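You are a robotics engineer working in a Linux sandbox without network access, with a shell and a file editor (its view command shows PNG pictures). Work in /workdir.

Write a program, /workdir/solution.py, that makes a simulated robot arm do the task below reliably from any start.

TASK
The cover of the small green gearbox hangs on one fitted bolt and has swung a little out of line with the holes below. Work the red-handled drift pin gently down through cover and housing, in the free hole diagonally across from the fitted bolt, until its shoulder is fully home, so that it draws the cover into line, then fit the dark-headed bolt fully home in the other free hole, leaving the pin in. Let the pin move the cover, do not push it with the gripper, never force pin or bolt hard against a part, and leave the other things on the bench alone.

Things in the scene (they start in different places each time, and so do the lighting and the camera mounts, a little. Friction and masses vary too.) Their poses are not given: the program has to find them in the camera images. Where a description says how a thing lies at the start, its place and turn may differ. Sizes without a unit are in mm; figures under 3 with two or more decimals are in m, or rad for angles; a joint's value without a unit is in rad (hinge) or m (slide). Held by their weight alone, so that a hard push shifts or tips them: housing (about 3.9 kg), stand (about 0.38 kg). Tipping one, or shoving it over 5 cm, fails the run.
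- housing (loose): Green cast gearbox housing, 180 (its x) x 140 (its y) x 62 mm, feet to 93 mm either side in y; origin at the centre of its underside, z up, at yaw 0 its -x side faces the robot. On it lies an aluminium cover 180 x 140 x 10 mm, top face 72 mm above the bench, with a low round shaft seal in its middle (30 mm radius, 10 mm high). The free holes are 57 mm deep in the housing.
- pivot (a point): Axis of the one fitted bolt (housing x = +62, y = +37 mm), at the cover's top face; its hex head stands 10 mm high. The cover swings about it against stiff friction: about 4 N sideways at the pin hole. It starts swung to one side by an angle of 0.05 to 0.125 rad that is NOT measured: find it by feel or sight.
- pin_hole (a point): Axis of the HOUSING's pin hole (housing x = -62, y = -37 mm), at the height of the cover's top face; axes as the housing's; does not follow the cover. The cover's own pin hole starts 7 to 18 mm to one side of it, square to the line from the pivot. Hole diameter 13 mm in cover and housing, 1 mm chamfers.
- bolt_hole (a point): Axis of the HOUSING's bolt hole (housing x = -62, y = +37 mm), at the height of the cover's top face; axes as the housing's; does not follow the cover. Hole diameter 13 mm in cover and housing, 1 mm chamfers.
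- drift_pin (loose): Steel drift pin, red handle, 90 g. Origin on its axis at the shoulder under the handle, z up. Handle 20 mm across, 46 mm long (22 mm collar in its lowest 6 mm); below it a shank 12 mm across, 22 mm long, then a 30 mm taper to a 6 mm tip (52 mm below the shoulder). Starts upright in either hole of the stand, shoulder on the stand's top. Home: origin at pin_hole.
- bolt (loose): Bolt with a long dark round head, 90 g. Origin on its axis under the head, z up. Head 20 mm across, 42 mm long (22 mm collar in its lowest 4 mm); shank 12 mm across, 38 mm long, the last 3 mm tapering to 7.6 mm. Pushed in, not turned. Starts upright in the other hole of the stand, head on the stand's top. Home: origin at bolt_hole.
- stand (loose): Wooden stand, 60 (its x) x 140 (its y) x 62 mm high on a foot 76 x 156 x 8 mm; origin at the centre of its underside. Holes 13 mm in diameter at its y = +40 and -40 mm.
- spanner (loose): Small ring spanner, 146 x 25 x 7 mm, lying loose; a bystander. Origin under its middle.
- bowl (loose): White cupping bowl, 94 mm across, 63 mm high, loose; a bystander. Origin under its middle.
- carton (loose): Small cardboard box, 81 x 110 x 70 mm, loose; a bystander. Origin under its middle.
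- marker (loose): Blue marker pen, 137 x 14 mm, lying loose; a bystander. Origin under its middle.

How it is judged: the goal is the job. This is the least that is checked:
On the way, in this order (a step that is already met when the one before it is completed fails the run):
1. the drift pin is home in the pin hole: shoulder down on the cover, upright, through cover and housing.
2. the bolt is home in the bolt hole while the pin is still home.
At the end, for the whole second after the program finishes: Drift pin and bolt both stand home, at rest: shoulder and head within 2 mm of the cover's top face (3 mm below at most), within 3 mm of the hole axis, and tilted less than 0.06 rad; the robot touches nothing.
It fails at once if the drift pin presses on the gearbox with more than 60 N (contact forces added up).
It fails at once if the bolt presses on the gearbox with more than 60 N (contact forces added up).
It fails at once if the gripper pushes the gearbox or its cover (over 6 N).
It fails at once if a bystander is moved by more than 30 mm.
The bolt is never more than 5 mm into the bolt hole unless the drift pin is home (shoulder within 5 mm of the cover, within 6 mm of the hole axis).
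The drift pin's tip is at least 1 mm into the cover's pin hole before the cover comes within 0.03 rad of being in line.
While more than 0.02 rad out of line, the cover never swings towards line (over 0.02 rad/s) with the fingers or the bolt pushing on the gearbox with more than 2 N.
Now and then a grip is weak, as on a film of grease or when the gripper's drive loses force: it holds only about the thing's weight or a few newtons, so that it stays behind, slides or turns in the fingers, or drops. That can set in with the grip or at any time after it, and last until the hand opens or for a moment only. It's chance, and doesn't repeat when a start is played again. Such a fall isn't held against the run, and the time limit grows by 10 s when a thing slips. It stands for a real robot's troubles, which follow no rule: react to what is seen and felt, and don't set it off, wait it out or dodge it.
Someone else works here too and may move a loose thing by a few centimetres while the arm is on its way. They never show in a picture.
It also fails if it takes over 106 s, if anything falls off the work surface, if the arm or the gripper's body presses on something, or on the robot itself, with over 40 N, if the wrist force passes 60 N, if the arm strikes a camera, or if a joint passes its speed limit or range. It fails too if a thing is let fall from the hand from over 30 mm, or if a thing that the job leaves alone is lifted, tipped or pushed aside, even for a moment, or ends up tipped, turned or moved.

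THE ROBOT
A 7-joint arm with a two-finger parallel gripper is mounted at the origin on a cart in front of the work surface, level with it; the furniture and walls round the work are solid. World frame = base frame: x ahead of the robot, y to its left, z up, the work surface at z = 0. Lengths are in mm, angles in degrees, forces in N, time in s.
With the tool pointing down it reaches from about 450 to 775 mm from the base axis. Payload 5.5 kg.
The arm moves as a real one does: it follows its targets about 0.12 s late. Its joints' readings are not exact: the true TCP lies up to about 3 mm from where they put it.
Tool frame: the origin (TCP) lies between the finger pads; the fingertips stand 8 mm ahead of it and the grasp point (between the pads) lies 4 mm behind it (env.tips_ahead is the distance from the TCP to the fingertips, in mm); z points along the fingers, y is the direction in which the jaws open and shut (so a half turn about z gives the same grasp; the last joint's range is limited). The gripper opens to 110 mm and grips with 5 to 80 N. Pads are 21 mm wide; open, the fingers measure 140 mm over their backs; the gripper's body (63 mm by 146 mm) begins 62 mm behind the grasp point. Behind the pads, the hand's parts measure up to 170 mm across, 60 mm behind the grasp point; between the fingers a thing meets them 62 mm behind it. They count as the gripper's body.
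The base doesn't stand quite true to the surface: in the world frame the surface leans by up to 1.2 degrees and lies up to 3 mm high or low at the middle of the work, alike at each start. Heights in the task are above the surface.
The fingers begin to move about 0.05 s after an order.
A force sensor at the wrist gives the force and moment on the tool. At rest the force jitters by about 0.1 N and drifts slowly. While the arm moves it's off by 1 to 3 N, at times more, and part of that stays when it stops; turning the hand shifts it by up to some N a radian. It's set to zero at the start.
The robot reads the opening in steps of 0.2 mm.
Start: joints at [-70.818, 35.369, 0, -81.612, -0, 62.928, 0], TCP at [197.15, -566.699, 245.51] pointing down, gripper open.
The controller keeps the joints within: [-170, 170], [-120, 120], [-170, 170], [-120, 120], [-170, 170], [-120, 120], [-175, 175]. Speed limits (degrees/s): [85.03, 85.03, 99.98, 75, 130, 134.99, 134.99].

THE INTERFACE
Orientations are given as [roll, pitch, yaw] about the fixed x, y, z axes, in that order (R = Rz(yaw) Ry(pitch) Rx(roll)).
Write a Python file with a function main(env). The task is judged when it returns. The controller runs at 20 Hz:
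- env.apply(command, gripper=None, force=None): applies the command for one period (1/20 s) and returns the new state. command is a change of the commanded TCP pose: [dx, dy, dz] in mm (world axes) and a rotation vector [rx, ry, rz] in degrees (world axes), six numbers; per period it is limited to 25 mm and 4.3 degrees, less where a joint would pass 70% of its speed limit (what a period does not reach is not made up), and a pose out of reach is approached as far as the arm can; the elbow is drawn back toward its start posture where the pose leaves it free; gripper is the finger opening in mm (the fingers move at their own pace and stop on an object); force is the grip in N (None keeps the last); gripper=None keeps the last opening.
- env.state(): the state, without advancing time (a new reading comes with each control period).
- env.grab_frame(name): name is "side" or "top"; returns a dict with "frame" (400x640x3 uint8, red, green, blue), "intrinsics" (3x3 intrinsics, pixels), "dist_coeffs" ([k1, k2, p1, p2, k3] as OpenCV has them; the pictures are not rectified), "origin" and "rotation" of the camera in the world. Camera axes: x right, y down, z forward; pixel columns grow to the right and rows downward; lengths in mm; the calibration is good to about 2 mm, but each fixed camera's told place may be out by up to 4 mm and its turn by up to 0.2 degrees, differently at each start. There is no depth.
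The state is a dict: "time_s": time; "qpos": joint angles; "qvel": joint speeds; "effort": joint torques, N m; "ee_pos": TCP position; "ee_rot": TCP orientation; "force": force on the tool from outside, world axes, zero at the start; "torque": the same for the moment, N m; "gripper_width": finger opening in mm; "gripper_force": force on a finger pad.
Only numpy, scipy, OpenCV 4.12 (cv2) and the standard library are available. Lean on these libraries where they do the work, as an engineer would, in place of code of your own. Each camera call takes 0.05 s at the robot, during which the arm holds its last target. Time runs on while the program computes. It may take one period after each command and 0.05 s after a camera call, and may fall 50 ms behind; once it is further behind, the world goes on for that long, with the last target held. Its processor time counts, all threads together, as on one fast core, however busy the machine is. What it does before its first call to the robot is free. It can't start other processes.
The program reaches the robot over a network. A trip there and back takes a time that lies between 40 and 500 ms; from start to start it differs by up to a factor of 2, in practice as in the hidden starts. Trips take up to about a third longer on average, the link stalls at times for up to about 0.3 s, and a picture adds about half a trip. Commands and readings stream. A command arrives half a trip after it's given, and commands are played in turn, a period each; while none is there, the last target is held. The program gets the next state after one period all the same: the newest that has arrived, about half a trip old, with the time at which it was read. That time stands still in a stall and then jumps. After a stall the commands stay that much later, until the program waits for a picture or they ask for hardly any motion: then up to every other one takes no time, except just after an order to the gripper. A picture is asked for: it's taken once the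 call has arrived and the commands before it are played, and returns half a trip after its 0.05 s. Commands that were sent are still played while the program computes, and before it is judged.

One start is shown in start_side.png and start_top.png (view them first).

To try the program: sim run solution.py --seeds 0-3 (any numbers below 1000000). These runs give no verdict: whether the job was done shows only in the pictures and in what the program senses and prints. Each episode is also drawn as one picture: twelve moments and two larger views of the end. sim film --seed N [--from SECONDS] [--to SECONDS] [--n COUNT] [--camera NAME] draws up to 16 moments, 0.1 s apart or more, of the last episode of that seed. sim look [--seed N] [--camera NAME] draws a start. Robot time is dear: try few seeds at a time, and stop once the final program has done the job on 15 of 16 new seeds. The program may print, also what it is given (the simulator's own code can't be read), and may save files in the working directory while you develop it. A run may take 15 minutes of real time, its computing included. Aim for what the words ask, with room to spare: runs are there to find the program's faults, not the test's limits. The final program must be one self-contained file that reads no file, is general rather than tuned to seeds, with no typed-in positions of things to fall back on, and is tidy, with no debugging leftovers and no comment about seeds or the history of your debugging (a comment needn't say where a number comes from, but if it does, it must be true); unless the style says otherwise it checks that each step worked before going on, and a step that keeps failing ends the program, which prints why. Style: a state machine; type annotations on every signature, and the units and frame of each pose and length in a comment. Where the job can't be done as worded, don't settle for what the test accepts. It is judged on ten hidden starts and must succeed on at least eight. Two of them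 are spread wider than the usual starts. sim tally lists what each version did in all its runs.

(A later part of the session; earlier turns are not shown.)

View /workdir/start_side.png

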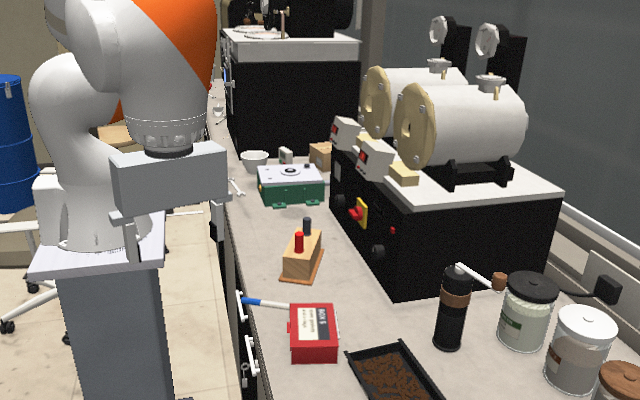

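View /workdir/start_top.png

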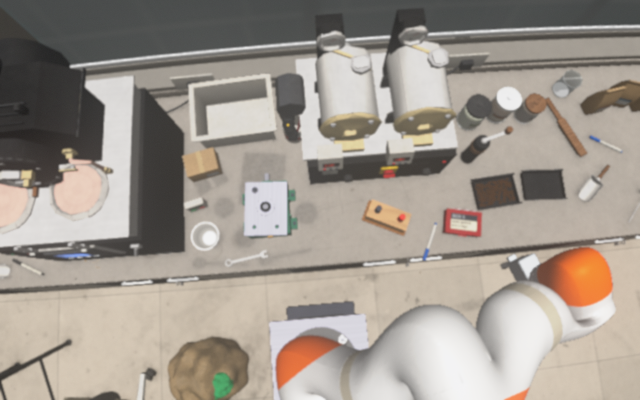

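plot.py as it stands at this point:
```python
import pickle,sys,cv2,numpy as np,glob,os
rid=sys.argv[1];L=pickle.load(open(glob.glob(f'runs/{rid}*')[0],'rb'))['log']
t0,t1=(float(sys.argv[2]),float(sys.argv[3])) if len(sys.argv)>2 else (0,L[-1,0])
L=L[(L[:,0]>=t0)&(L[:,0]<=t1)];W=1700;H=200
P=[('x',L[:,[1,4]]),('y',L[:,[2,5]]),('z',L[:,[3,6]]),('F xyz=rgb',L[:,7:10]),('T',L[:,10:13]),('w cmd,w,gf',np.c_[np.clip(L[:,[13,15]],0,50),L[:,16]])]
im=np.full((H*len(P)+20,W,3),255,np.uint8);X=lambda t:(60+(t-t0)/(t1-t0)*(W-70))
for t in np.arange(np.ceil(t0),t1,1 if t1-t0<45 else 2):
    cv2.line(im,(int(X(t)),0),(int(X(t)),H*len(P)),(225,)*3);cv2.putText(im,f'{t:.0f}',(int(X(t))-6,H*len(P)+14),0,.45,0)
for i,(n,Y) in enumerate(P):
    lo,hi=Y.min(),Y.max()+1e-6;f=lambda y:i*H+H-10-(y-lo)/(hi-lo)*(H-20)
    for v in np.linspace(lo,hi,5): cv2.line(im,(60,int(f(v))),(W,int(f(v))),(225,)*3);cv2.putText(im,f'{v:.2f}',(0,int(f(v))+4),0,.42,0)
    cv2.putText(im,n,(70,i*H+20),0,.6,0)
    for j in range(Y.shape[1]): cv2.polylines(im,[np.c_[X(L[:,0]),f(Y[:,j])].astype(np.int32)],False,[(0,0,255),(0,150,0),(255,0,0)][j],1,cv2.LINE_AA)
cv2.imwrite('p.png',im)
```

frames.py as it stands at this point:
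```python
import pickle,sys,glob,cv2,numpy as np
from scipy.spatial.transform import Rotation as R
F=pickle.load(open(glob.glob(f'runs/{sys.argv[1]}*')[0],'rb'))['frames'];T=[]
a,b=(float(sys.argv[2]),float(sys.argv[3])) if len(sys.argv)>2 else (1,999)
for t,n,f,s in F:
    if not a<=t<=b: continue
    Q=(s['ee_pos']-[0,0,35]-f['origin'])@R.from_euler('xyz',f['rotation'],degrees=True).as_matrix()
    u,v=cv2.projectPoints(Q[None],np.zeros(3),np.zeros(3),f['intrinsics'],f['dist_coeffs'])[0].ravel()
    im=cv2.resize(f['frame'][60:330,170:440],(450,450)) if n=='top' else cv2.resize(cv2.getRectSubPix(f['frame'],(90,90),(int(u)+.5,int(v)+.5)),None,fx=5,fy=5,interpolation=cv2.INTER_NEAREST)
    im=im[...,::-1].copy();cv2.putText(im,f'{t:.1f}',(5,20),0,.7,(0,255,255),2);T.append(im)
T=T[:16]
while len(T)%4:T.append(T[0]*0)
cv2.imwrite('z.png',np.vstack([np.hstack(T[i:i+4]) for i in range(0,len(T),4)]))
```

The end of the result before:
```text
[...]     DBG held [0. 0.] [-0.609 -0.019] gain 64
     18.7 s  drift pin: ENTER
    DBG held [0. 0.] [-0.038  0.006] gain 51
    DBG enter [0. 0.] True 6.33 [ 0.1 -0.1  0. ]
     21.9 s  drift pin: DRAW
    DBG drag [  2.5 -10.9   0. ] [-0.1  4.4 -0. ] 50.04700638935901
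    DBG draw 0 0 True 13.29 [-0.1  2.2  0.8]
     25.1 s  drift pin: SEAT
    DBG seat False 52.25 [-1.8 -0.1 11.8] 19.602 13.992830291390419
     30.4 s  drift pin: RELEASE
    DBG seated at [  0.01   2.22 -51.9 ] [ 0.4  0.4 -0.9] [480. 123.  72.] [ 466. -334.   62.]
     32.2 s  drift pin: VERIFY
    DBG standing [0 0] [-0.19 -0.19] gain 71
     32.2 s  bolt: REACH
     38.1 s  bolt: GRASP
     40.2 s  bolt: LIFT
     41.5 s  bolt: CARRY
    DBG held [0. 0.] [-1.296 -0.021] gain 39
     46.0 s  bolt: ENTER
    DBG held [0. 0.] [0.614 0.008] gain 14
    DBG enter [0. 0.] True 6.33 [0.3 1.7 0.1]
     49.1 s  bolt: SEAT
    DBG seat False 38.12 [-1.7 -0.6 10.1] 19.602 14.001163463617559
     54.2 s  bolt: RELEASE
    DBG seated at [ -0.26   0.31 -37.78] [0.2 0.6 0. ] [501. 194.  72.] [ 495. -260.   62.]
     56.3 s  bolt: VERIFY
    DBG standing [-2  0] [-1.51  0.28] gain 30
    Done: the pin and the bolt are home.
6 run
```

```bash
cd /workdir; cat > weak.py <<'E'
import pickle,glob,os,numpy as np,sys
n=0
for f in sorted(glob.glob('runs/*.pkl'),key=os.path.getmtime)[-int(sys.argv[1]):]:
    L=pickle.load(open(f,'rb'))['log'];t=L[:,0]
    held=(L[:,16]>.8)&(abs(L[:,15]-20)<2.2)
    gmin=np.array([L[max(0,i-14):i+1,14].min() for i in range(len(L))])
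    i=0
    while i<len(L):
        if held[i] and L[i,16]>10:
            j=i
            while j<len(L) and held[j]:j+=1
            n+=1;w=[k for k in range(i+2,j-1) if L[k,16]<.9*gmin[k] and L[max(0,k-12):k+1,13].max()<19.6]
            if w: print(f[5:13],f'grip {t[i]:.1f}-{t[j-1]:.1f} weak from +{t[w[0]]-t[i]:.1f} to +{t[w[-1]]-t[i]:.1f} min {L[w,16].min():.1f} z {L[w[0],6]:.0f}')
            i=j
        i+=1
print(n,'grips')
E
python3 weak.py 12; python3 plot.py 17356904 15 47
```

View /workdir/p.png

```text
94037236 grip 38.4-39.2 weak from +0.4 to +0.8 min 4.5 z 87
71858695 grip 36.1-37.5 weak from +0.4 to +1.1 min 3.0 z 88
71900781 grip 41.2-42.5 weak from +0.4 to +1.1 min 2.4 z 86
72498504 grip 9.6-39.9 weak from +3.9 to +3.9 min 9.6 z 238
15443116 grip 9.3-26.4 weak from +3.2 to +3.2 min 11.8 z 238
15443116 grip 35.1-49.8 weak from +2.2 to +2.2 min 8.6 z 197
15606808 grip 41.4-42.6 weak from +0.4 to +1.1 min 4.2 z 87
15606808 grip 44.1-47.9 weak from +0.9 to +0.9 min 12.2 z 101
17356904 grip 8.5-20.2 weak from +9.8 to +10.0 min 33.1 z 144
17356904 grip 20.4-23.6 weak from +1.6 to +1.8 min 13.3 z 143
17356904 grip 41.1-45.4 weak from +0.9 to +1.0 min 30.7 z 108
71566716 grip 9.4-10.0 weak from +0.2 to +0.2 min 11.9 z 86
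37 grips
```

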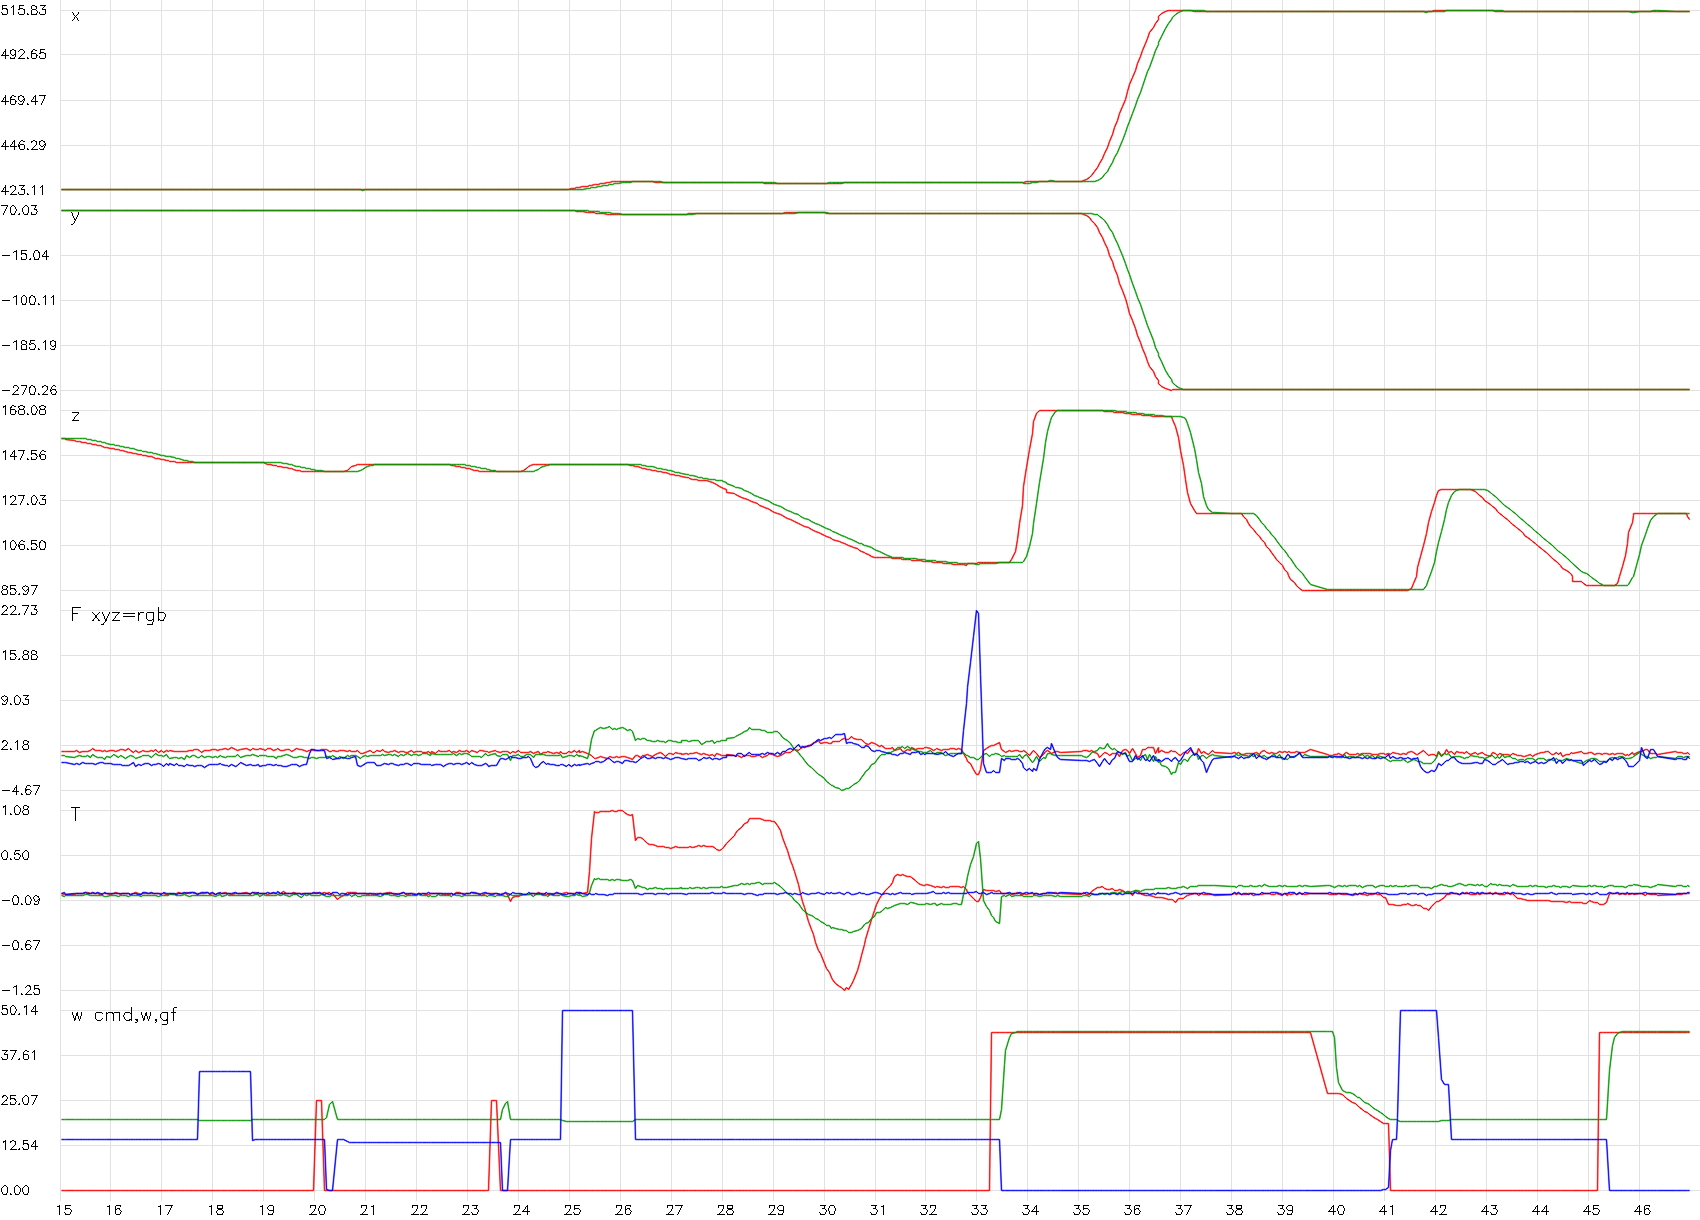

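```bash
cd /workdir; cat > exp2.py <<'E'

def main(env):
    np.set_printoptions(suppress=True,linewidth=200)
    j=Job(env);a=j.arm;j.survey();j.proud=13.0
    j.reach()
    while j.grasp() is not State.LIFT: pass
    a.glide(a.goal+75*UP,speed=110.);j.go(np.array([440,-20,a.goal[2]]),hand_turn(0));j.go(np.array([410,-20,105.]),hand_turn(j.lean-.9))
    a.look('side');w=19.4;a.step(width=w,grip=5)
    for N in(4,3,2.3,1.8,1.4,1.1,.9,.75,.6):
        for k in range(22):
            w+=np.clip(.004*(a.pad_force-N),-.012,.012) if a.pad_force<4.8 else .012
            a.step(width=w)
        a.look('side');print(round(a.time,1),N,round(w,3),round(a.pad_force,2),a.width)
        if a.pad_force<.05:break
    a.open();j.go(np.array([330,-450,230.]),hand_turn(0));a.look('top');a.look('side')
E
cat solution.py exp2.py harness.py > dev.py; sim run dev.py --seeds 2 | grep -v DBG; python3 frames.py $(ls -t runs|head -1) 11 99
```

View /workdir/z.png

```text
seed 2: stopped at 13.25 s: the arm or the gripper's body pressed on something with over 40 N (arm wrist2 on roaster_twin_c13) (13.25 s, 0.73 s of it while the program computed)
  peaks (forces smoothed over 0.04 s; joint_speed as a share of its limit): {'wrist_N': 8.33, 'joint_speed': 0.49}
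  printed:
    run id 08048478
seed 2 drawn, picture: /workdir/pics/film_26_2.png
1 run
Traceback (most recent call last):
  File "/workdir/frames.py", line 13, in <module>
    cv2.imwrite('z.png',np.vstack([np.hstack(T[i:i+4]) for i in range(0,len(T),4)]))
                        ~~~~~~~~~^^^^^^^^^^^^^^^^^^^^^^^^^^^^^^^^^^^^^^^^^^^^^^^^^^
ValueError: need at least one array to concatenate
```

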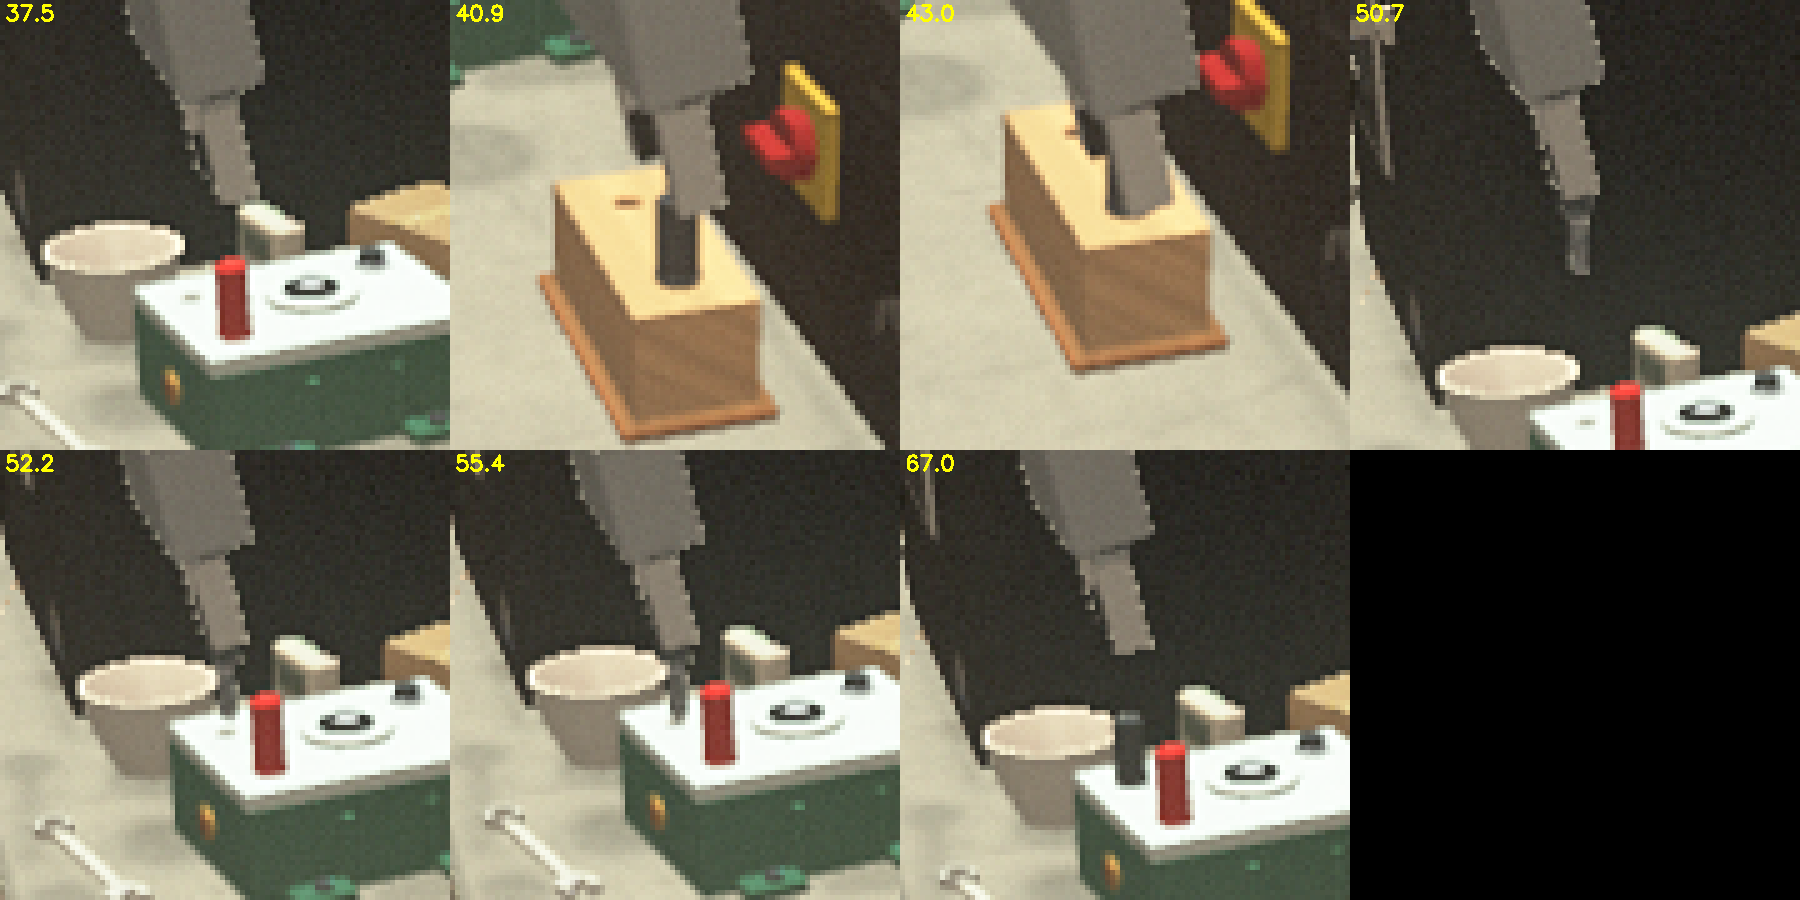

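```bash
cd /workdir; sed -i 's/j.go(np.array(\[440,-20,a.goal\[2\]\]),hand_turn(0));j.go(np.array(\[410,-20,105.\]),hand_turn(j.lean-.9))/j.go(np.array([450,-385,190.]),hand_turn(j.lean+.9));j.go(np.array([450,-385,110.]))/' exp2.py; cat solution.py exp2.py harness.py > dev.py; sim run dev.py --seeds 2 | grep -v DBG; python3 frames.py $(ls -t runs|head -1) 11 99
```

View /workdir/z.png

```text
seed 2: ran (36.22 s, 0.73 s of it while the program computed)
  peaks (forces smoothed over 0.04 s; joint_speed as a share of its limit): {'wrist_N': 2.7, 'joint_speed': 0.7}
  printed:
    run id 38706591
    16.5 4 19.635 4.05 19.602
    17.9 3 19.656 3.01 19.844
    19.4 2.3 19.694 2.41 19.844
    20.9 1.8 19.711 1.51 19.844
    22.3 1.4 19.722 1.41 19.844
    23.7 1.1 19.737 1.12 19.844
    25.1 0.9 19.747 0.9 19.844
    26.6 0.75 19.754 0.76 19.844
    28.2 0.6 19.761 0.6 19.844
seed 2 drawn, picture: /workdir/pics/film_27_2.png
1 run
```

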